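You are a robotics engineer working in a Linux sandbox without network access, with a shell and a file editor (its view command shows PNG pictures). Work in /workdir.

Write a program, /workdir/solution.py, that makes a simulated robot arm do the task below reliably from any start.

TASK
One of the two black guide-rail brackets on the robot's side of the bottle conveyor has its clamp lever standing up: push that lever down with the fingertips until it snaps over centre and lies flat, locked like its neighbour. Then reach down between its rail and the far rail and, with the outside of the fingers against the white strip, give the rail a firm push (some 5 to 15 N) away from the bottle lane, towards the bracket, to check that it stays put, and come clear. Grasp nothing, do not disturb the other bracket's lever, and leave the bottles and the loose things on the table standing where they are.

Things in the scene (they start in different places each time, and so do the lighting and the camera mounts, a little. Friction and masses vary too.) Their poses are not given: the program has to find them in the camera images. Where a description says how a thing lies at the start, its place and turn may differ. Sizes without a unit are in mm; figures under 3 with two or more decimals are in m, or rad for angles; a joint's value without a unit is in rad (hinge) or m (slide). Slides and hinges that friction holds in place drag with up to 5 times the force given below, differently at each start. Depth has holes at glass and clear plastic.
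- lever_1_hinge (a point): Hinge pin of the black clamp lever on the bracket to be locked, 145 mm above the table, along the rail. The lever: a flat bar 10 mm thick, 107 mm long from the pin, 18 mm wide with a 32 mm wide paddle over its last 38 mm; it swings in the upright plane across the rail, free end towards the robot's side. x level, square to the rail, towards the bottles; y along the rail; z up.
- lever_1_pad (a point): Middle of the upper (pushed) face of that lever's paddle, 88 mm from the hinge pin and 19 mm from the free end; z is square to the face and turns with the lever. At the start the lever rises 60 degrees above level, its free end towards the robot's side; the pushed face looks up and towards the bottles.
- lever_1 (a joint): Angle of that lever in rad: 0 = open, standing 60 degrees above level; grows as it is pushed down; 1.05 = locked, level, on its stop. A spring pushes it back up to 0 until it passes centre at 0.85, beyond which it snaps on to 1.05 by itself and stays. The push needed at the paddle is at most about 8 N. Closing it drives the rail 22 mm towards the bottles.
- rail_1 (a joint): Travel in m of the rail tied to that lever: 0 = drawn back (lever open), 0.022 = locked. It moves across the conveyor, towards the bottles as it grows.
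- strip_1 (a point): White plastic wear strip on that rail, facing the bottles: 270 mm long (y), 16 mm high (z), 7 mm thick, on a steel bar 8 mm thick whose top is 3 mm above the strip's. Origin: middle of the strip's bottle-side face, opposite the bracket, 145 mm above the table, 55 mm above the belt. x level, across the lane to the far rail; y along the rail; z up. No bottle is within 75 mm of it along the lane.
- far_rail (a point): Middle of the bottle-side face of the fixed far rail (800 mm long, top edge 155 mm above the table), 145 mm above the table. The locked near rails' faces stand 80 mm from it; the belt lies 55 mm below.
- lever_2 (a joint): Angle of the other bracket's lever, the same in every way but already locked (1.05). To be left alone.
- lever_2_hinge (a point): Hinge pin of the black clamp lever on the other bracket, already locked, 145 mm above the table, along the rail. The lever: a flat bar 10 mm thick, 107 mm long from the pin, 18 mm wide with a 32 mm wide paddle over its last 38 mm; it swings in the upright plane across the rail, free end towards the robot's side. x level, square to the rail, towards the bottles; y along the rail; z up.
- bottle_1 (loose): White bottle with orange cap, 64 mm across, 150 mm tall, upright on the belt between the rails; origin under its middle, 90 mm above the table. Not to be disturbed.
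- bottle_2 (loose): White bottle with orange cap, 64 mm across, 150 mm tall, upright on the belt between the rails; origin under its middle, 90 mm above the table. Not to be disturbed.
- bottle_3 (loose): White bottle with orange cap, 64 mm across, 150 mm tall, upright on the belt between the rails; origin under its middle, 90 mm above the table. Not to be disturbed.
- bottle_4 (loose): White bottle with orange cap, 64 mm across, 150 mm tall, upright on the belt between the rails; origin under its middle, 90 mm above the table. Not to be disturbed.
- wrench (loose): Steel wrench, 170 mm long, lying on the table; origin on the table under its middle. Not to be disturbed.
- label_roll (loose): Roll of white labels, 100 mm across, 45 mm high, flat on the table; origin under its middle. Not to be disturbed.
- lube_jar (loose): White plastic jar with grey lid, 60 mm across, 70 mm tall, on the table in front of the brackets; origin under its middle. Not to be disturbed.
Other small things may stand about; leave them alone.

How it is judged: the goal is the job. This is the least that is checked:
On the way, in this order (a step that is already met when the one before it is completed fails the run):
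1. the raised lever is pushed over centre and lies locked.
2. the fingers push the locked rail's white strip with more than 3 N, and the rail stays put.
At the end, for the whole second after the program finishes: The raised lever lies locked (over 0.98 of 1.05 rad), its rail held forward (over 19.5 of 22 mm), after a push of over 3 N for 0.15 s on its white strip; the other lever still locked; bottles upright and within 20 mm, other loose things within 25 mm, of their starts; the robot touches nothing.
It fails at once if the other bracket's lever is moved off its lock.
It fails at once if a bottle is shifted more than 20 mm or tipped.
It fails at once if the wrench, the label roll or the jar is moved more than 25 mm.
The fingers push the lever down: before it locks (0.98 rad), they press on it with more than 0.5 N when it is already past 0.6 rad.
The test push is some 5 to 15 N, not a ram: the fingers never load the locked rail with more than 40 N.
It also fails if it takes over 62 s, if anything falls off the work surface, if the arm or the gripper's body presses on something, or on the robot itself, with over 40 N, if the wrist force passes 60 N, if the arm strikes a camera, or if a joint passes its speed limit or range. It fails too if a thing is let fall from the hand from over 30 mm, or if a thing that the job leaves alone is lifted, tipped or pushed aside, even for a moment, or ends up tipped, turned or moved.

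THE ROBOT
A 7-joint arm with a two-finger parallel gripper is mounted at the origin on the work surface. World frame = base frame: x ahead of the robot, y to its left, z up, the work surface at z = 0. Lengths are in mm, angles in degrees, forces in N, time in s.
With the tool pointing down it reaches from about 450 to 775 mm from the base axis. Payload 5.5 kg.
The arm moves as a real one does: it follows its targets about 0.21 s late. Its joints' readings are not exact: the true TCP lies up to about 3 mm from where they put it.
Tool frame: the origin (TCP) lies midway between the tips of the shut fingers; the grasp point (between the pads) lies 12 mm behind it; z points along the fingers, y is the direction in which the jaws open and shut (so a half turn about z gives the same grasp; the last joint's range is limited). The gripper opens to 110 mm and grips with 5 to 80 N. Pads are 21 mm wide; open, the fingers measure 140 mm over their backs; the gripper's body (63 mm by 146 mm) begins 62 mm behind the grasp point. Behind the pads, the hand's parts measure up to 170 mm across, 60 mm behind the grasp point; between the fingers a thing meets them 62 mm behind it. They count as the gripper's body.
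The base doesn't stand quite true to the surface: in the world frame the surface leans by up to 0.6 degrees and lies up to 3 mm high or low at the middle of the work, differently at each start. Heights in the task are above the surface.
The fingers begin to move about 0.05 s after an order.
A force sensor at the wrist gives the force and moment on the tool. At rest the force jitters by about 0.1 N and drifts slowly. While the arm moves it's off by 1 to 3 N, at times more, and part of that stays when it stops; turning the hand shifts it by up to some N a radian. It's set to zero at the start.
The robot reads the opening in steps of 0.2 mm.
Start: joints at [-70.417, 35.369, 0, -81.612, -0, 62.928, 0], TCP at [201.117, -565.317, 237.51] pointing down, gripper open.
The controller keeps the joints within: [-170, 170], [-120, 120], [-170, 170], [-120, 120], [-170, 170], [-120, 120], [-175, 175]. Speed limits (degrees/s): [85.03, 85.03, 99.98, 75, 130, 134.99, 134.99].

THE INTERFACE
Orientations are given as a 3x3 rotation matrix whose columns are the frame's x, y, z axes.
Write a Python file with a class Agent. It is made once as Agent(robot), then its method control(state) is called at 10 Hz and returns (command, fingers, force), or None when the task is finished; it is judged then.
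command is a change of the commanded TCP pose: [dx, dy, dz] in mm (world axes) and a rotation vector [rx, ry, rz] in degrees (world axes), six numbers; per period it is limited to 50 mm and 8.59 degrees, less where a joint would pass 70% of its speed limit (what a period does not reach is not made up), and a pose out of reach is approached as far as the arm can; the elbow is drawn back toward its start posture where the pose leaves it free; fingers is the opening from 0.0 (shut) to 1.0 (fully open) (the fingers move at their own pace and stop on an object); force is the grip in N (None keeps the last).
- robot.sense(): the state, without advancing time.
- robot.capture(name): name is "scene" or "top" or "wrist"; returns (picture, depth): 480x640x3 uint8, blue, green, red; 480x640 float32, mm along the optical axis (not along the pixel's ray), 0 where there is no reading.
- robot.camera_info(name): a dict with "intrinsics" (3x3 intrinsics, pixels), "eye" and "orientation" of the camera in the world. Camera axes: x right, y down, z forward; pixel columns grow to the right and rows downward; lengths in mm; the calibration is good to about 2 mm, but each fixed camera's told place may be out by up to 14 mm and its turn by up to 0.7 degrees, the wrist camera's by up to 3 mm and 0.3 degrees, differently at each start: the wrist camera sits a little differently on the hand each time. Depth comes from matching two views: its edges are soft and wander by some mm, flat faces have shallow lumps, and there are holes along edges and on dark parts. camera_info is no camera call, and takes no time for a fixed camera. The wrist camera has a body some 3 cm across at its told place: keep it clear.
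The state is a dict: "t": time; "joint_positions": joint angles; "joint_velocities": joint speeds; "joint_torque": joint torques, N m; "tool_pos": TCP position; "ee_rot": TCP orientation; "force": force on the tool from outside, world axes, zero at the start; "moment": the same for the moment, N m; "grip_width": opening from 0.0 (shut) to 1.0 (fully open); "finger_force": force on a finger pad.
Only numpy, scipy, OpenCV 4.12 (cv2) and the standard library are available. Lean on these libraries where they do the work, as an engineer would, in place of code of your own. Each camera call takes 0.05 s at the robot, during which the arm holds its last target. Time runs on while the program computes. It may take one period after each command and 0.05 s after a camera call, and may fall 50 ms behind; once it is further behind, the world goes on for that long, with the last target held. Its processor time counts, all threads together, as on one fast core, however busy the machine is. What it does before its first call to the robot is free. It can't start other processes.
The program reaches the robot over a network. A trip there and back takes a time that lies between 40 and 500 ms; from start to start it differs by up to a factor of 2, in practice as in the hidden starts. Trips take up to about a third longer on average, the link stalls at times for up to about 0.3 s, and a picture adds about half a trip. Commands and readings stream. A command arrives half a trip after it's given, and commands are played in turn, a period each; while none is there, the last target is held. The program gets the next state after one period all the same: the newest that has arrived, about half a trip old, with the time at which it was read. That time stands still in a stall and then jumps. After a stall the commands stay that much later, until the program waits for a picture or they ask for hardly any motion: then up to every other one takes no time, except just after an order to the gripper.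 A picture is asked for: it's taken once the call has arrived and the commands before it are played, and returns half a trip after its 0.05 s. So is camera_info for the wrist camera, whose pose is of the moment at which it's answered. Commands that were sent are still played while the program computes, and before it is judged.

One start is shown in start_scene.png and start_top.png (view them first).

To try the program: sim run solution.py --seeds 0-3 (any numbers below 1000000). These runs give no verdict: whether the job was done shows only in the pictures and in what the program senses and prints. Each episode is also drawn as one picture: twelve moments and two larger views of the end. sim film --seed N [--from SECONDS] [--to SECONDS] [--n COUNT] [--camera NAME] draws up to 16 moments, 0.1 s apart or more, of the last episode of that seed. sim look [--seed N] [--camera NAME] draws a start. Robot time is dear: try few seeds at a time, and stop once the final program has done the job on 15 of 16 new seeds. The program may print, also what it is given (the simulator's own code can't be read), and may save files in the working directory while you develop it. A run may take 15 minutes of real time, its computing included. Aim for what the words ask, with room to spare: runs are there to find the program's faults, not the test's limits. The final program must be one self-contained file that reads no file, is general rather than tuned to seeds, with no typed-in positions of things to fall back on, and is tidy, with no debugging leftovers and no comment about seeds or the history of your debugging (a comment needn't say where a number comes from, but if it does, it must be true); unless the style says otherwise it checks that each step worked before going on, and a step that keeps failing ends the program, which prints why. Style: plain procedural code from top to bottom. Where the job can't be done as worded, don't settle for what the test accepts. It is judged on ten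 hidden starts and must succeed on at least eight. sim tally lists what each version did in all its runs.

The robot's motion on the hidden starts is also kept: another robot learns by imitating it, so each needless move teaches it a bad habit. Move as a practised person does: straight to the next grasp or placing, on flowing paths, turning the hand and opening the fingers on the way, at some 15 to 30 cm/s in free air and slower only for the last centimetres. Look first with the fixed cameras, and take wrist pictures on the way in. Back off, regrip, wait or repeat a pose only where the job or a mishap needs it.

View /workdir/start_scene.png

View /workdir/start_top.png

```bash
cd /workdir; ls -la; sim --help; sim run --help; sim look --help; sim film --help; python3 -c "import matplotlib; print(matplotlib.__version__)"; nproc
```

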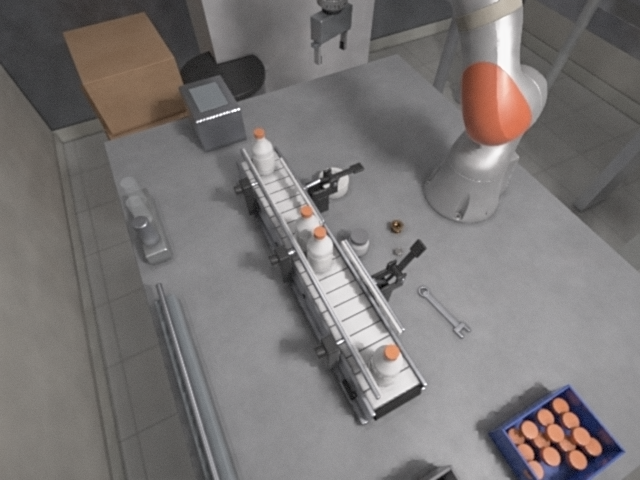

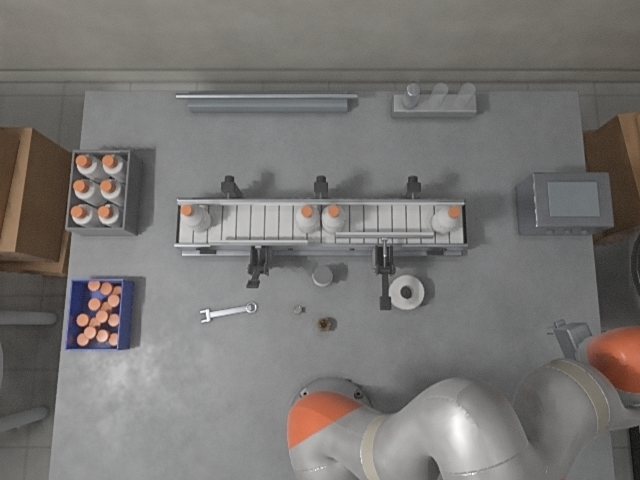

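```text
total 792
drwxr-xr-x  3 agent agent   4096 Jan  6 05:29 .
drwxr-xr-x 23 root  root    4096 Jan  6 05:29 ..
drwxr-xr-x  2 agent agent   4096 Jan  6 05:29 pics
-rw-r--r--  1 agent agent 409872 Jan  1  1970 start_scene.png
-rw-r--r--  1 agent agent 383346 Jan  1  1970 start_top.png
usage: sim [-h] {run,look,film,tally} ...

positional arguments:
  {run,look,film,tally}

options:
  -h, --help            show this help message and exit
usage: sim run [-h] [--seeds SEEDS] [--film] program

positional arguments:
  program

options:
  -h, --help     show this help message and exit
  --seeds SEEDS
  --film
usage: sim look [-h] [--seed SEED] [--camera CAMERA]

options:
  -h, --help       show this help message and exit
  --seed SEED
  --camera CAMERA
usage: sim film [-h] [--seed SEED] [--from START] [--to STOP] [--n N]
                [--camera CAMERA]

options:
  -h, --help       show this help message and exit
  --seed SEED
  --from START
  --to STOP
  --n N
  --camera CAMERA
4
Traceback (most recent call last):
  File "<string>", line 1, in <module>
    import matplotlib; print(matplotlib.__version__)
    ^^^^^^^^^^^^^^^^^
ModuleNotFoundError: No module named 'matplotlib'
```

```bash
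cd /workdir; for s in 1 2 3 4; do sim look --seed $s --camera top; done; sim look --seed 1 --camera wrist; ls pics
cat > grab.py <<'E'
import numpy as np, pickle, time, os
class Agent:
    def __init__(s, robot):
        d={}
        print(robot.sense())
        for n in ("top","scene","wrist"):
            d[n]=(robot.capture(n),robot.camera_info(n))
            print(n,d[n][1],robot.sense()['t'])
        d['state']=robot.sense()
        os.makedirs('data',exist_ok=True)
        i=len([f for f in os.listdir('data') if f.startswith('s')])
        pickle.dump(d,open(f'data/s{i}.pkl','wb'))
        print('saved',i)
    def control(s,st): return None
E
sim run grab.py --seeds 0-3; ls data
```

```text
picture: /workdir/pics/look_1.png
picture: /workdir/pics/look_2.png
picture: /workdir/pics/look_3.png
picture: /workdir/pics/look_4.png
picture: /workdir/pics/look_5.png
look_1.png
look_2.png
look_3.png
look_4.png
look_5.png
seed 0: ran (1.87 s)
  peaks (forces smoothed over 0.04 s; joint_speed as a share of its limit): {'wrist_N': 0.02, 'joint_speed': 0.0}
  printed:
    {'t': 0.0, 'joint_positions': array([-7.04180125e+01,  3.53678580e+01,  2.86845699e-03, -8.16115133e+01,
           -4.19567629e-06,  6.29241149e+01,  2.82661099e-03]), 'joint_velocities': array([-0.05218576, -0.00862332, -0.03081784,  0.00288693,  0.02504777,
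            0.06860571,  0.01617763]), 'joint_torque': array([-9.35235482e-02, -5.99534370e+01, -5.55726158e-01,  2.47677455e+01,
           -6.38920904e-01, -2.74113448e-03,  3.87045398e-03]), 'tool_pos': array([ 201.13690803, -565.33686387,  237.52263982]), 'ee_rot': array([[-3.35146884e-01,  9.42165705e-01,  5.91869162e-04],
           [ 9.42164385e-01,  3.35147406e-01, -1.57734409e-03],
           [-1.68448292e-03,  2.89960889e-05, -9.99998581e-01]]), 'force': array([0., 0., 0.]), 'moment': array([-0.00207157, -0.00133997, -0.00311597]), 'finger_force': 0.0, 'grip_width': 0.9993846153846154}
    top {'intrinsics': array([[496.12017701,   0.        , 330.5457756 ],
           [  0.        , 496.12017701, 235.89223666],
           [  0.        ,   0.        ,   1.        ]]), 'eye': array([ 2.70612907e+02, -1.22882641e+00,  1.49173916e+03]), 'orientation': array([[-0.0129787 , -0.98184006,  0.18926608],
           [-0.99990279,  0.01370845,  0.00254701],
           [-0.0050953 , -0.18921463, -0.98192253]])} 0.125
    scene {'intrinsics': array([[372.39907632,   0.        , 322.34629651],
           [  0.        , 372.39907632, 235.39872384],
           [  0.        ,   0.        ,   1.        ]]), 'eye': array([763.75144224, 492.3888548 , 980.16528023]), 'orientation': array([[-0.88898372,  0.37704694, -0.25989141],
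           [ 0.4576748 ,  0.75079652, -0.47627551],
           [ 0.01554734, -0.54234693, -0.84001077]])} 0.2667
    wrist {'intrinsics': array([[388.75354181,   0.        , 317.77870676],
           [  0.        , 388.75354181, 240.4365936 ],
           [  0.        ,   0.        ,   1.        ]]), 'eye': array([ 244.56358136, -629.99723955,  375.11385818]), 'orientation': array([[-9.42223355e-01, -3.20150302e-01, -9.85846493e-02],
           [-3.34984386e-01,  8.99808016e-01,  2.79519222e-01],
           [-7.80905529e-04,  2.96393857e-01, -9.55065480e-01]])} 0.5417
    saved 3
seed 1: ran (1.81 s)
  peaks (forces smoothed over 0.04 s; joint_speed as a share of its limit): {'wrist_N': 0.03, 'joint_speed': 0.0}
  printed:
    {'t': 0.0, 'joint_positions': array([-7.04161881e+01,  3.53695233e+01,  3.39815650e-04, -8.16133156e+01,
            5.08272810e-04,  6.29289118e+01, -7.54096352e-04]), 'joint_velocities': array([-0.0442371 , -0.01027028,  0.057947  ,  0.00467671,  0.03036061,
           -0.01068535,  0.03155422]), 'joint_torque': array([ 4.89116361e-01, -6.00504191e+01, -2.71551089e-01,  2.47245830e+01,
           -6.04723127e-01,  9.40684512e-03,  3.68920223e-03]), 'tool_pos': array([ 201.11969152, -565.29849304,  237.49393394]), 'ee_rot': array([[-3.35198142e-01,  9.42147509e-01,  5.26949905e-04],
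           [ 9.42146397e-01,  3.35198556e-01, -1.44734031e-03],
           [-1.54024092e-03,  1.13181711e-05, -9.99998814e-01]]), 'force': array([0., 0., 0.]), 'moment': array([ 0.00307487, -0.00703517,  0.00208143]), 'finger_force': 0.0, 'grip_width': 0.9993846153846154}
    top {'intrinsics': array([[496.12017701,   0.        , 330.5457756 ],
           [  0.        , 496.12017701, 235.89223666],
           [  0.        ,   0.        ,   1.        ]]), 'eye': array([ 255.41880936,   21.49136804, 1505.89469155]), 'orientation': array([[-0.03821204, -0.98130344,  0.18863562],
           [-0.99917788,  0.04007999,  0.00609643],
           [-0.01354296, -0.18824758, -0.98202823]])} 0.1167
    scene {'intrinsics': array([[372.39907632,   0.        , 322.34629651],
           [  0.        , 372.39907632, 235.39872384],
           [  0.        ,   0.        ,   1.        ]]), 'eye': array([777.50718294, 479.2669292 , 926.32262369]), 'orientation': array([[-0.87578911,  0.39889675, -0.27179923],
           [ 0.48255098,  0.73723827, -0.4728893 ],
           [ 0.01174678, -0.54530829, -0.83815326]])} 0.2583
    wrist {'intrinsics': array([[388.75354181,   0.        , 317.77870676],
           [  0.        , 388.75354181, 240.4365936 ],
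           [  0.        ,   0.        ,   1.        ]]), 'eye': array([ 244.56374038, -629.99734921,  375.11594602]), 'orientation': array([[-9.42223369e-01, -3.20150281e-01, -9.85845854e-02],
           [-3.34984348e-01,  8.99808024e-01,  2.79519241e-01],
           [-7.80962765e-04,  2.96393854e-01, -9.55065481e-01]])} 0.475
    saved 0
seed 2: ran (2.13 s)
  peaks (forces smoothed over 0.04 s; joint_speed as a share of its limit): {'wrist_N': 0.04, 'joint_speed': 0.0}
  printed:
    {'t': 0.0, 'joint_positions': array([-7.04137516e+01,  3.53695870e+01,  1.50724308e-03, -8.16116870e+01,
           -1.46088243e-03,  6.29303711e+01,  4.54683808e-04]), 'joint_velocities': array([ 0.03325349,  0.01092363,  0.02552999, -0.04432458,  0.01831295,
            0.00419678,  0.00862479]), 'joint_torque': array([-2.30385414e-01, -5.99311499e+01, -6.25192064e-01,  2.47793287e+01,
           -6.44399782e-01, -4.27849725e-03, -7.45613100e-04]), 'tool_pos': array([ 201.14827475, -565.29454237,  237.5034001 ]), 'ee_rot': array([[-3.35248701e-01,  9.42129529e-01,  5.09932352e-04],
           [ 9.42128405e-01,  3.35249088e-01, -1.45534967e-03],
           [-1.54208225e-03, -7.48233197e-06, -9.99998811e-01]]), 'force': array([0., 0., 0.]), 'moment': array([ 0.0007744 ,  0.00404008, -0.00220038]), 'finger_force': 0.0, 'grip_width': 0.9993846153846154}
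    top {'intrinsics': array([[496.12017701,   0.        , 330.5457756 ],
           [  0.        , 496.12017701, 235.89223666],
           [  0.        ,   0.        ,   1.        ]]), 'eye': array([ 258.72731606,   23.26683469, 1517.08502337]), 'orientation': array([[ 0.01303137, -0.97998774,  0.19863085],
           [-0.99980407, -0.01573026, -0.01201545],
           [ 0.01489951, -0.19843535, -0.98000072]])} 0.2417
    scene {'intrinsics': array([[372.39907632,   0.        , 322.34629651],
           [  0.        , 372.39907632, 235.39872384],
           [  0.        ,   0.        ,   1.        ]]), 'eye': array([778.63955894, 503.81787643, 955.97208723]), 'orientation': array([[-0.88056166,  0.39887367, -0.2559511 ],
           [ 0.47382892,  0.72970231, -0.49297129],
           [-0.00986515, -0.55536865, -0.83154576]])} 0.45
    wrist {'intrinsics': array([[388.75354181,   0.        , 317.77870676],
           [  0.        , 388.75354181, 240.4365936 ],
           [  0.        ,   0.        ,   1.        ]]), 'eye': array([ 244.56075737, -629.99579742,  375.11971443]), 'orientation': array([[-9.42223378e-01, -3.20150361e-01, -9.85842416e-02],
           [-3.34984323e-01,  8.99808412e-01,  2.79518023e-01],
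           [-7.80865970e-04,  2.96392591e-01, -9.55065873e-01]])} 0.775
    saved 1
seed 3: ran (1.99 s)
  peaks (forces smoothed over 0.04 s; joint_speed as a share of its limit): {'wrist_N': 0.04, 'joint_speed': 0.0}
  printed:
    {'t': 0.0, 'joint_positions': array([-7.04155124e+01,  3.53692628e+01, -3.09806215e-04, -8.16118784e+01,
            2.94506607e-03,  6.29279642e+01,  1.01522691e-03]), 'joint_velocities': array([ 0.01055555,  0.00610928, -0.00957327, -0.05543145,  0.00973597,
           -0.04180135,  0.00267236]), 'joint_torque': array([-6.07288548e-01, -6.01518257e+01, -8.15415981e-01,  2.46680097e+01,
           -6.62088401e-01,  2.00918382e-02,  4.64991237e-03]), 'tool_pos': array([ 201.13615762, -565.31058228,  237.50562243]), 'ee_rot': array([[-3.35153197e-01,  9.42163472e-01,  5.71925293e-04],
           [ 9.42162310e-01,  3.35153683e-01, -1.48034345e-03],
           [-1.58640839e-03,  4.27046145e-05, -9.99998741e-01]]), 'force': array([0., 0., 0.]), 'moment': array([-0.00204646, -0.00284495, -0.00435043]), 'finger_force': 0.0, 'grip_width': 0.9993846153846154}
    top {'intrinsics': array([[496.12017701,   0.        , 330.5457756 ],
           [  0.        , 496.12017701, 235.89223666],
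           [  0.        ,   0.        ,   1.        ]]), 'eye': array([ 258.45837749,   13.13456435, 1512.40586242]), 'orientation': array([[ 0.02341786, -0.98382192,  0.17761205],
           [-0.99972305, -0.02263092,  0.00645553],
           [-0.00233156, -0.17771403, -0.98407941]])} 0.15
    scene {'intrinsics': array([[372.39907632,   0.        , 322.34629651],
           [  0.        , 372.39907632, 235.39872384],
           [  0.        ,   0.        ,   1.        ]]), 'eye': array([772.66593551, 494.05553729, 956.15497263]), 'orientation': array([[-0.88201648,  0.4005006 , -0.24828651],
           [ 0.47098226,  0.73258809, -0.49141673],
           [-0.01492095, -0.5503762 , -0.83478345]])} 0.35
    wrist {'intrinsics': array([[388.75354181,   0.        , 317.77870676],
           [  0.        , 388.75354181, 240.4365936 ],
           [  0.        ,   0.        ,   1.        ]]), 'eye': array([ 244.56256061, -629.99669931,  375.1149817 ]), 'orientation': array([[-9.42223347e-01, -3.20150312e-01, -9.85846939e-02],
           [-3.34984409e-01,  8.99808010e-01,  2.79519212e-01],
           [-7.80865563e-04,  2.96393863e-01, -9.55065479e-01]])} 0.65
    saved 2
4 run
s0.pkl
s1.pkl
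s2.pkl
s3.pkl
```

```bash
cd /workdir; cat > v.py <<'E'
import numpy as np,cv2,pickle
def cloud(dep,ci):
    K=ci['intrinsics'];v,u=np.mgrid[:480,:640]
    p=np.dstack([(u-K[0,2])/K[0,0]*dep,(v-K[1,2])/K[1,1]*dep,dep])
    return p@ci['orientation'].T+ci['eye']
def col(P,dep,lo=0,hi=260):
    c=cv2.applyColorMap(np.clip((P[...,2]-lo)/(hi-lo)*255,0,255).astype(np.uint8),cv2.COLORMAP_TURBO);c[dep==0]=0;return c
E
python3 -c "
from v import *
cv2.imwrite('a.png',np.vstack([np.hstack([cv2.imread(f'pics/look_{i}.png') for i in r]) for r in ((1,2),(3,4))]))
for n,(a,b,c,e) in (('top',(140,340,140,500)),('scene',(110,430,190,490))):
  rows=[]
  for i in range(4):
    d=pickle.load(open(f'data/s{i}.pkl','rb'));(im,dep),ci=d[n];P=cloud(dep,ci)
    rows.append(cv2.resize(np.hstack([im[a:b,c:e],col(P,dep)[a:b,c:e]]),None,fx=2 if n=='top' else 1.5,fy=2 if n=='top' else 1.5,interpolation=cv2.INTER_NEAREST))
  cv2.imwrite(n+'.png',np.vstack(rows) if n=='top' else np.vstack([np.hstack(rows[:2]),np.hstack(rows[2:])]))
"
```

View /workdir/a.png

View /workdir/top.png

View /workdir/scene.png

View /workdir/pics/look_5.png

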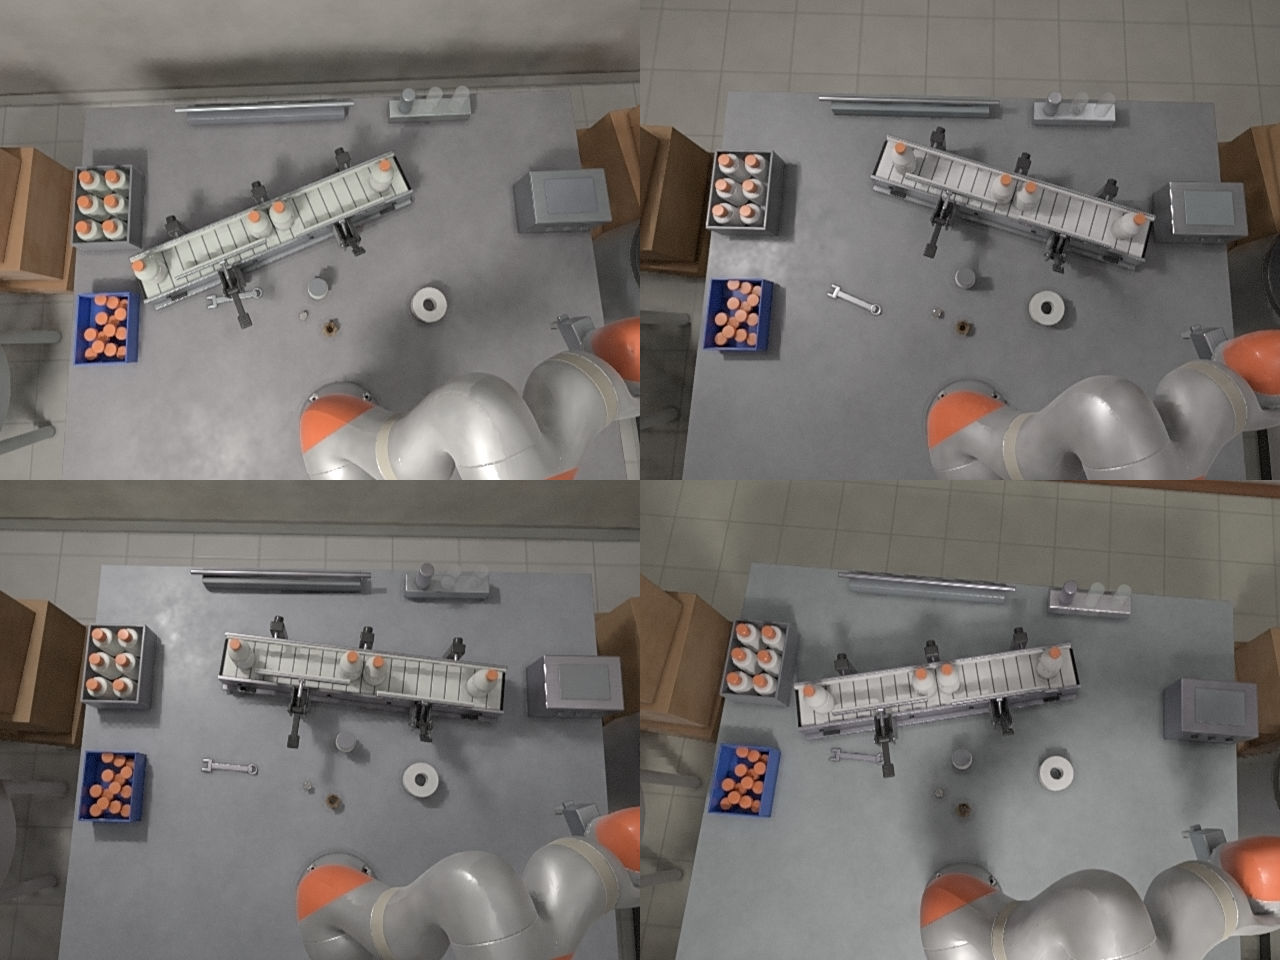

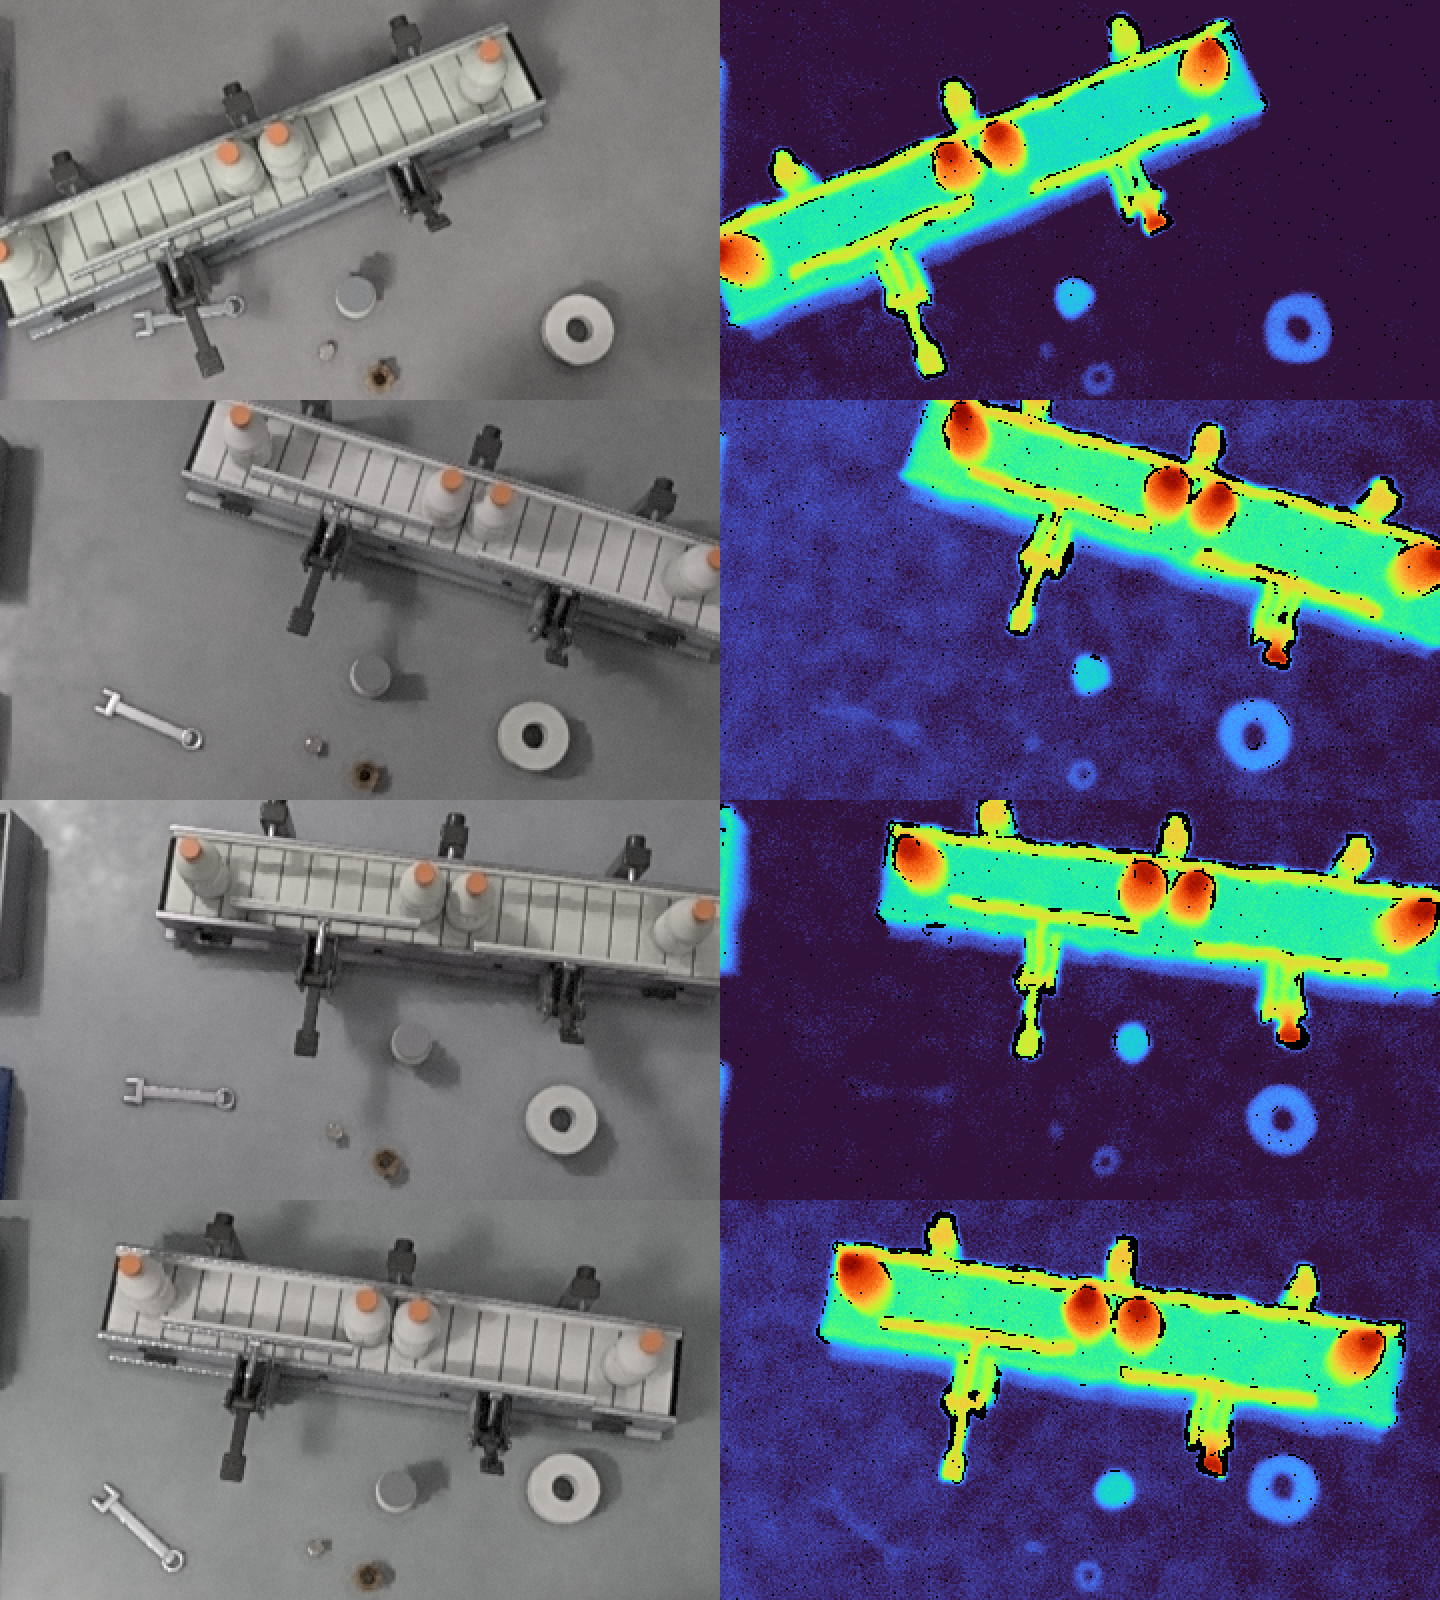

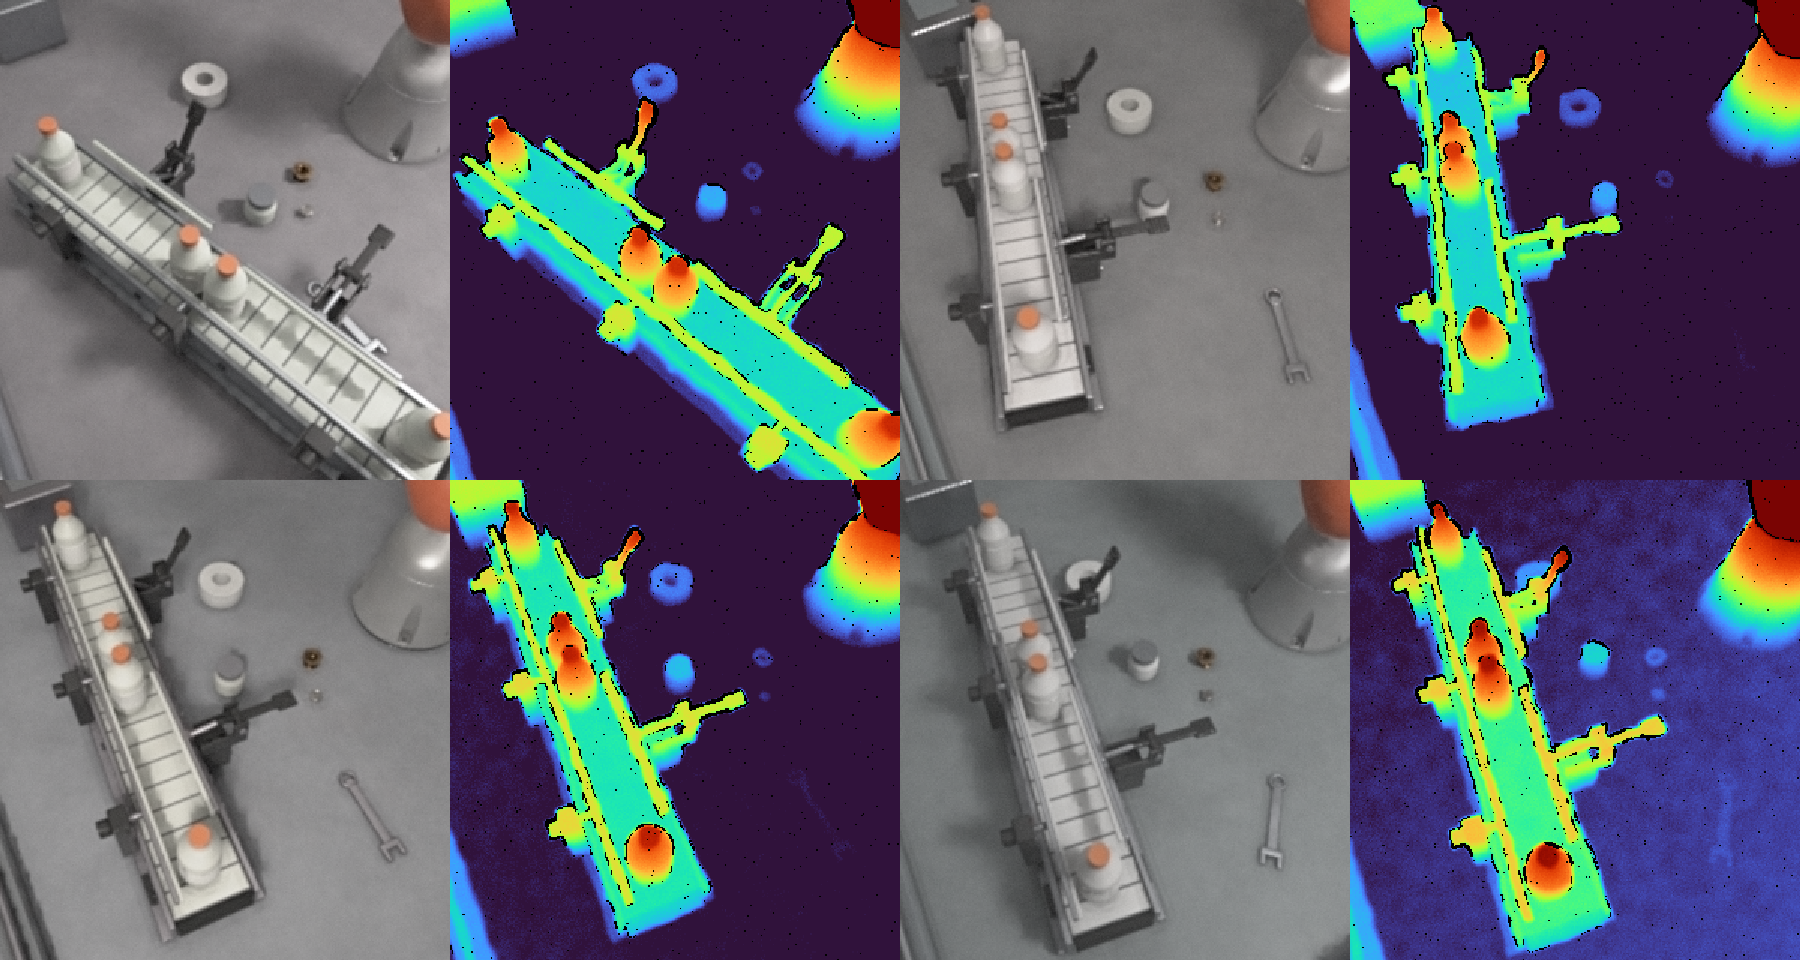

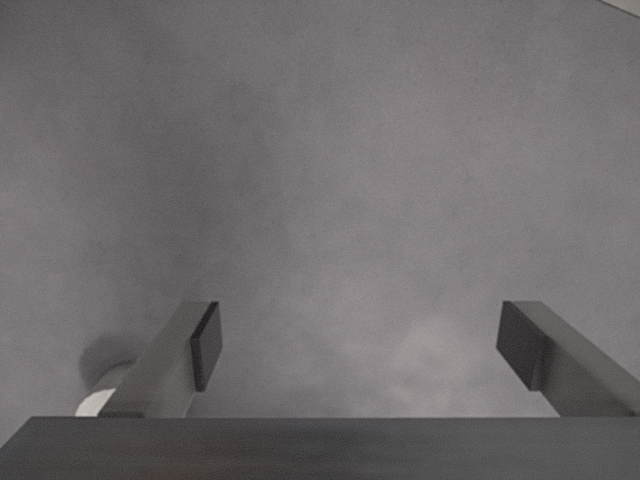

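```bash
cd /workdir; cat > c.py <<'E'
from v import *
from scipy import ndimage as ni
import time
def coarse(im,dep,ci):
    P=cloud(dep,ci);ok=dep>0
    r=np.hypot(P[...,0],P[...,1])
    T=P[ok&(abs(P[...,2])<45)&(r>200)&(r<850)&(P[...,0]>100)][::20]
    A=np.c_[T[:,:2],np.ones(len(T))];k=np.ones(len(T),bool)
    for tol in (15,8,5,4):
        c=np.linalg.lstsq(A[k],T[k,2],rcond=None)[0];k=abs(A@c-T[:,2])<tol
    H=P[...,2]-P[...,0]*c[0]-P[...,1]*c[1]-c[2]
    hsv=cv2.cvtColor(im,cv2.COLOR_BGR2HSV)
    cap=ok&(hsv[...,1]>90)&(hsv[...,0]<20)&(H>215)&(H<255)&(r>300)
    L,n=ni.label(cap);caps=np.array([np.median(P[L==i],0) for i in range(1,n+1) if (L==i).sum()>15])
    m=caps[:,:2].mean(0);y=np.linalg.svd(caps[:,:2]-m)[2][0];y*=np.sign(y[1]);x=np.array([y[1],-y[0]])
    U=(P[...,:2]-m)@x;V=(P[...,:2]-m)@y
    pad=ok&(H>205)&(H<255)&(U<-80)&(U>-300)&(abs(V)<350)
    p=np.median(P[pad],0)
    print(c.round(4),len(caps),'yaw',np.degrees(np.arctan2(x[1],x[0])).round(1),'pad',p.round(),pad.sum(),np.median(U[pad]).round(),np.median(H[pad]).round(),((caps[:,:2]-p[:2])@y).round(),((caps[:,:2]-m)@x).round(1))
    return p,x,y,U,V,H,ok
if __name__=='__main__':
  for i in range(4):
    d=pickle.load(open(f'data/s{i}.pkl','rb'))
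    for n in ('top','scene'):
        (im,dep),ci=d[n];coarse(im,dep,ci)
E
python3 c.py
```

```text
[-0.012   0.0093  2.0778] 4 yaw 20.9 pad [461. -38. 217.] 46 -187.0 220.0 [-161.  146.  214.  535.] [-2.4  1.7  3.  -2.4]
[-6.200e-03  5.700e-03 -7.876e+00] 4 yaw 20.5 pad [477. -58. 212.] 107 -190.0 223.0 [-154.  150.  220.  539.] [-2.1  1.6  2.6 -2.1]
[0.0057 0.0093 5.6441] 4 yaw -16.1 pad [ 438. -222.  230.] 48 -187.0 224.0 [ 494.  197.  129. -172.] [ 0.6 -0.3 -1.   0.7]
[ 2.300e-03  1.850e-02 -1.539e+01] 4 yaw -16.1 pad [ 422. -211.  205.] 54 -186.0 224.0 [-171.  131.  199.  496.] [ 0.1 -0.6  0.5 -0. ]
[ 0.0092 -0.005  -3.7945] 4 yaw -6.0 pad [ 441. -225.  224.] 62 -184.0 222.0 [ 530.  214.  145. -157.] [-1.3  3.9 -1.8 -0.8]
[ 1.3400e-02 -1.0000e-03 -9.5184e+00] 4 yaw -5.5 pad [ 444. -207.  219.] 66 -187.0 222.0 [-156.  146.  214.  526.] [-0.  -2.4  2.9 -0.5]
[-3.7000e-03  7.7000e-03  8.9345e+00] 4 yaw -9.3 pad [ 420. -138.  231.] 57 -185.0 225.0 [ 504.  191.  122. -182.] [ 0.4  0.4 -1.4  0.6]
[-7.30000e-03  1.44000e-02  1.28073e+01] 4 yaw -9.3 pad [ 403. -135.  231.] 69 -186.0 223.0 [-182.  122.  193.  503.] [ 1.9 -3.7  0.3  1.4]
```

```bash
cd /workdir; cat > dev1.py <<'E'
import numpy as np,cv2,pickle,os
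from scipy import ndimage as ni
from scipy.spatial.transform import Rotation as Rot
E
sed -n '/^def cloud/,/return p@/p' v.py >> dev1.py; sed -n '/^def coarse/,/return p,x/p' c.py >> dev1.py
cat >> dev1.py <<'E'
def task(robot):
    st=robot.sense();pos=st['tool_pos'].copy();R=st['ee_rot'].copy()
    im,dep=robot.capture('top');p,x,y,*_=coarse(im,dep,robot.camera_info('top'))
    x=np.r_[x,0];y=np.r_[y,0];z=np.array([0,0,1.])
    D={'p':p,'x':x,'y':y,'v':[]}
    def ori(t):
        t=np.radians(t);tz=-z*np.cos(t)-x*np.sin(t);return np.c_[y,np.cross(tz,y),tz]
    def go(g,Rg,n,polar=False):
        nonlocal pos,R
        p0=pos.copy();w=Rot.from_matrix(Rg@R.T).as_rotvec(degrees=True);s0=0
        for i in range(1,n+1):
            s=i/n;s=s*s*(3-2*s);q=p0+(g-p0)*s
            if polar:
                r=np.hypot(*p0[:2])*(1-s)+s*np.hypot(*g[:2]);q[:2]*=r/np.hypot(*q[:2]);q[2]=g[2]+(p0[2]-g[2])*(1-s)**3
            yield np.r_[q-pos,w*(s-s0)],0.,40
            pos=q;s0=s
        R=Rg
        for i in range(5): yield np.zeros(6),0.,None
        D['v'].append((robot.capture('wrist'),robot.camera_info('wrist'),robot.sense()))
        print((robot.sense()['tool_pos']-pos).round(2),robot.sense()['joint_positions'].round(),robot.sense()['force'].round(2))
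    yield from go(p+x*70+z*90,ori(10),30,True)
    yield from go(p+x*45+z*45,ori(20),8)
    yield from go(p+x*170+z*40,ori(0),12)
    i=int(abs(p[1])*100)
    pickle.dump(D,open(f'data/w{i}.pkl','wb'))
class Agent:
    def __init__(s,robot): s.g=task(robot)
    def control(s,st): return next(s.g,None)
E
sim run dev1.py --seeds 4-6; ls data pics
```

```text
seed 4: ran (9.41 s, 0.06 s of it while the program computed)
  peaks (forces smoothed over 0.04 s; joint_speed as a share of its limit): {'wrist_N': 1.06, 'joint_speed': 0.4}
  printed:
    [-9.8000e-03  2.0000e-04 -3.4174e+00] 4 yaw 13.6 pad [478. -77. 213.] 46 -186.0 221.0 [-159.  135.  205.  505.] [ 0.   0.5 -0.6  0.1]
    [-0.02 -0.03 -0.01] [ -7.  32.   3. -78.  -5.  80.  74.] [0.24 0.25 0.21]
    [-0.02 -0.03  0.01] [ -4.  37.  -0. -78.  -6.  84.  74.] [0.19 0.33 0.27]
    [-0.02  0.    0.02] [ -4.  40.   1. -71.  -1.  69.  74.] [ 0.24  0.16 -0.34]
seed 5: ran (9.28 s, 0.05 s of it while the program computed)
  peaks (forces smoothed over 0.04 s; joint_speed as a share of its limit): {'wrist_N': 1.32, 'joint_speed': 0.53}
  printed:
    [-1.5000e-03  9.1000e-03 -8.2911e+00] 4 yaw -17.0 pad [558. 176. 213.] 38 -185.0 221.0 [ 164. -130. -201. -504.] [ 0.2 -1.   0.9 -0. ]
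    [-13.09 -22.28  -1.27] [  9.  42.   2. -61.   3.  86. 117.] [ 0.34 -0.37 -0.21]
    [-13.1  -22.29  -1.25] [  7.  47.   4. -60.   6.  90. 117.] [ 0.81 -0.35 -0.36]
    [-13.11 -22.25  -1.26] [  8.  51.   0. -52.  -0.  77. 115.] [ 0.24 -0.09 -0.15]
seed 6: ran (9.43 s, 0.06 s of it while the program computed)
  peaks (forces smoothed over 0.04 s; joint_speed as a share of its limit): {'wrist_N': 2.92, 'joint_speed': 0.54}
  printed:
    [-3.3000e-03 -6.6000e-03  6.7479e+00] 4 yaw 0.3 pad [435. 225. 228.] 65 -186.0 224.0 [ 173. -137. -205. -517.] [-1.6  1.6  1.7 -1.6]
    [-21.06 -55.29  -2.86] [ 13.  26.   6. -85.   0.  79. 109.] [ 0.1   0.05 -0.37]
    [-21.09 -55.3   -2.88] [ 14.  32.   5. -84.   3.  83. 107.] [ 0.16 -0.06  0.12]
    [-21.07 -55.32  -2.85] [ 15.  35.   1. -78.  -1.  67. 107.] [ 0.12 -0.    0.18]
seed 4 drawn, picture: /workdir/pics/film_7_4.png
seed 5 drawn, picture: /workdir/pics/film_7_5.png
seed 6 drawn, picture: /workdir/pics/film_7_6.png
3 run
data:
s0.pkl
s1.pkl
s2.pkl
s3.pkl
w17576.pkl
w22467.pkl
w7739.pkl

pics:
film_7_4.png
film_7_5.png
film_7_6.png
look_1.png
look_2.png
look_3.png
look_4.png
look_5.png
```

```bash
cd /workdir; python3 -c "
from v import *
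import glob
for f in glob.glob('data/w*.pkl'):
  D=pickle.load(open(f,'rb'));rows=[]
  for (im,dep),ci,st in D['v']:
    P=cloud(dep,ci);rows.append(np.vstack([im,col(P,dep,80,260)]))
    print(st['ee_rot'].T@(ci['eye']-st['tool_pos']),dep[dep>0].min())
  cv2.imwrite(f[5:-4]+'.png',np.hstack(rows))
"
```

View /workdir/w7739.png

View /workdir/pics/film_7_4.png

```text
[ -75.76092034   19.24548954 -137.47487936] 57.17616
[ -75.75283975   19.25698693 -137.50659812] 57.056904
[ -75.72913441   19.25336581 -137.47245258] 56.61494
[ -75.71675669   19.24576296 -137.5041546 ] 54.393303
[ -75.69594594   19.24430765 -137.48481741] 54.11575
[ -75.72757923   19.25330132 -137.49148788] 54.23816
[ -75.69424364   19.25862305 -137.49123369] 56.31415
[ -75.69369099   19.26457599 -137.47977468] 56.733486
[ -75.71843435   19.25762437 -137.46837505] 56.162193
```

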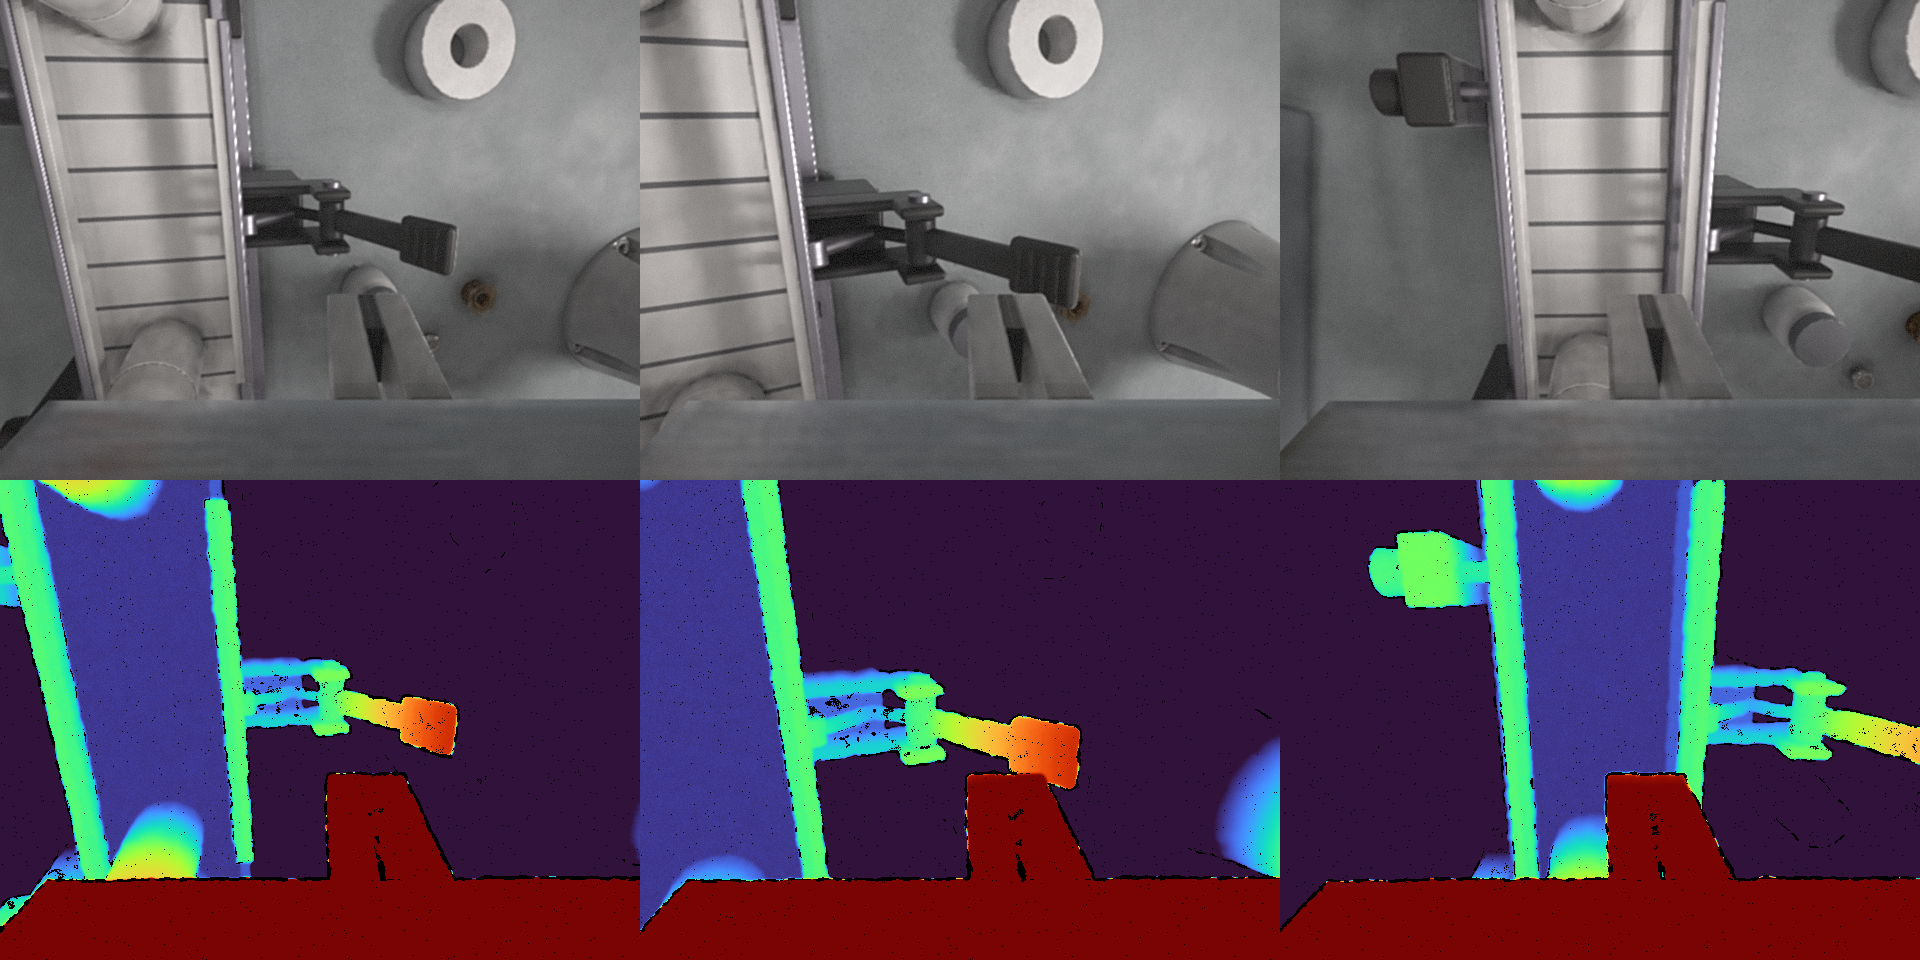

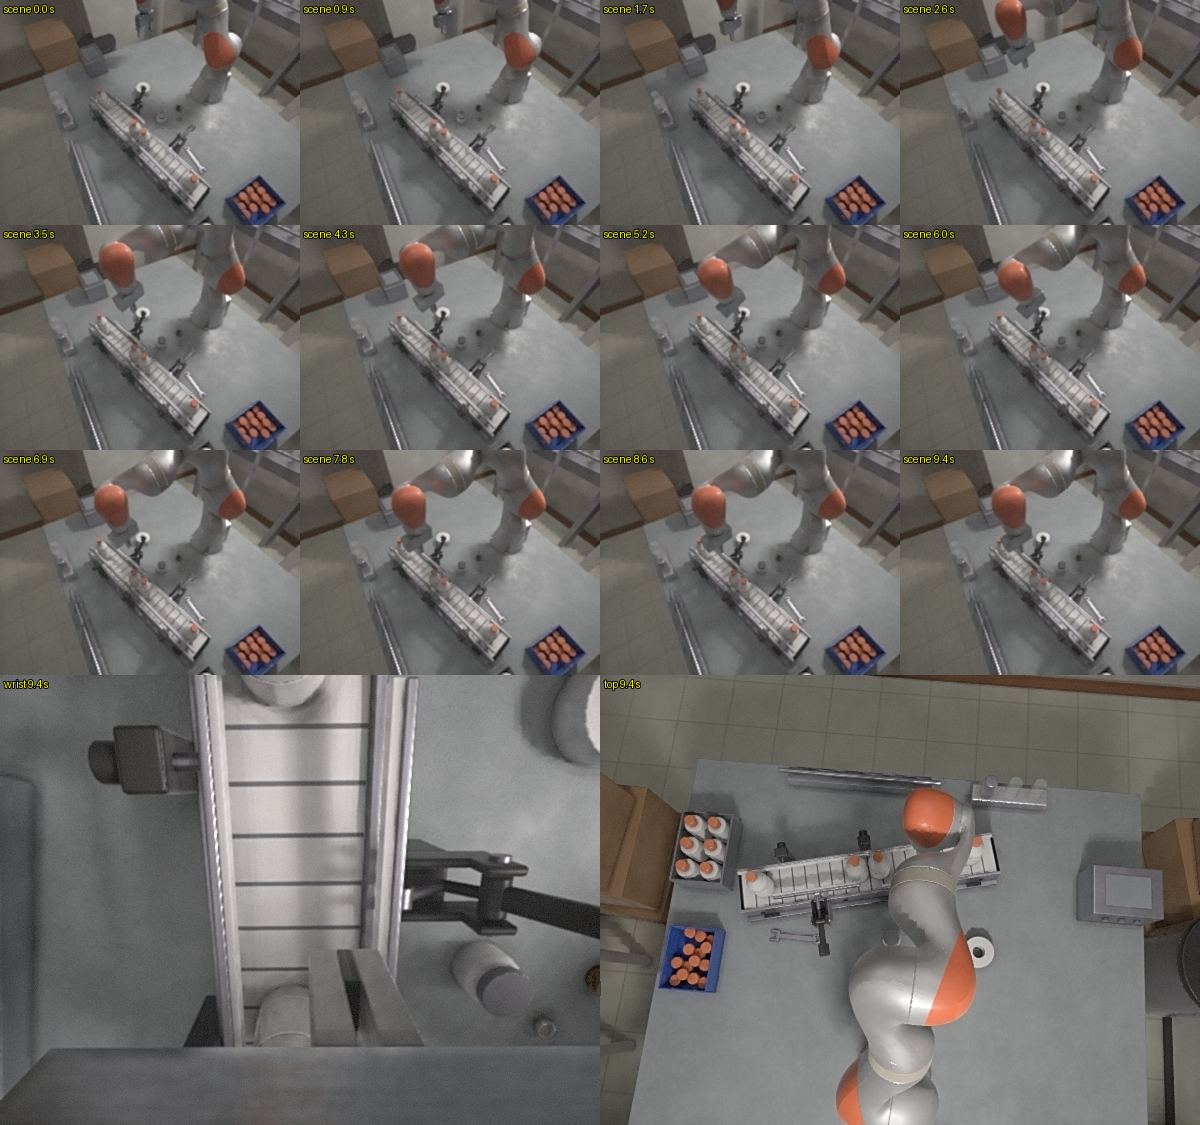

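```bash
cd /workdir; cat > sec.py <<'E'
from v import *
import glob
def plot(pts,cols,x0,x1,y0,y1,s=4):
    im=np.full(((y1-y0)*s,(x1-x0)*s,3),255,np.uint8)
    for g in range(x0//20*20,x1,20): cv2.line(im,((g-x0)*s,0),((g-x0)*s,9999),(220,220,220));cv2.putText(im,str(g),((g-x0)*s,12),0,.4,(0,0,0))
    for g in range(y0//20*20,y1,20): cv2.line(im,(0,(y1-g)*s),(9999,(y1-g)*s),(220,220,220));cv2.putText(im,str(g),(0,(y1-g)*s),0,.4,(0,0,0))
    for p,c in zip(pts,cols):
        u=((p[:,0]-x0)*s).astype(int);v=((y1-p[:,1])*s).astype(int);k=(u>=0)&(u<im.shape[1])&(v>=0)&(v<im.shape[0]);im[v[k],u[k]]=c
    return im
if __name__=='__main__':
  D=pickle.load(open('data/w7739.pkl','rb'));F=np.c_[D['x'],D['y'],[0,0,1]];o=D['p']*[1,1,0]
  S=[];T=[];G=[]
  for (im,dep),ci,st in D['v']:
    P=cloud(dep,ci)[dep>0];Q=(P-o)@F;g=(P-st['tool_pos'])@st['ee_rot'];hand=g[:,2]<8;G.append(g[hand]);Q=Q[~hand]
    S.append(Q[abs(Q[:,1])<50][:,[0,2]]);T.append(Q[Q[:,2]>125][:,:2])
  C=[(255,0,0),(0,160,0),(0,0,255)]
  cv2.imwrite('a.png',np.vstack([plot(S,C,-40,280,70,250),plot(T,C,-40,280,-60,60),np.hstack([plot([G[0][:,[1,2]]*[1,-1]],C,-100,100,-20,110),plot([G[0][:,[0,2]]*[1,-1]],C,-80,40,-20,110)])]))
E
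python3 sec.py
```

View /workdir/a.png

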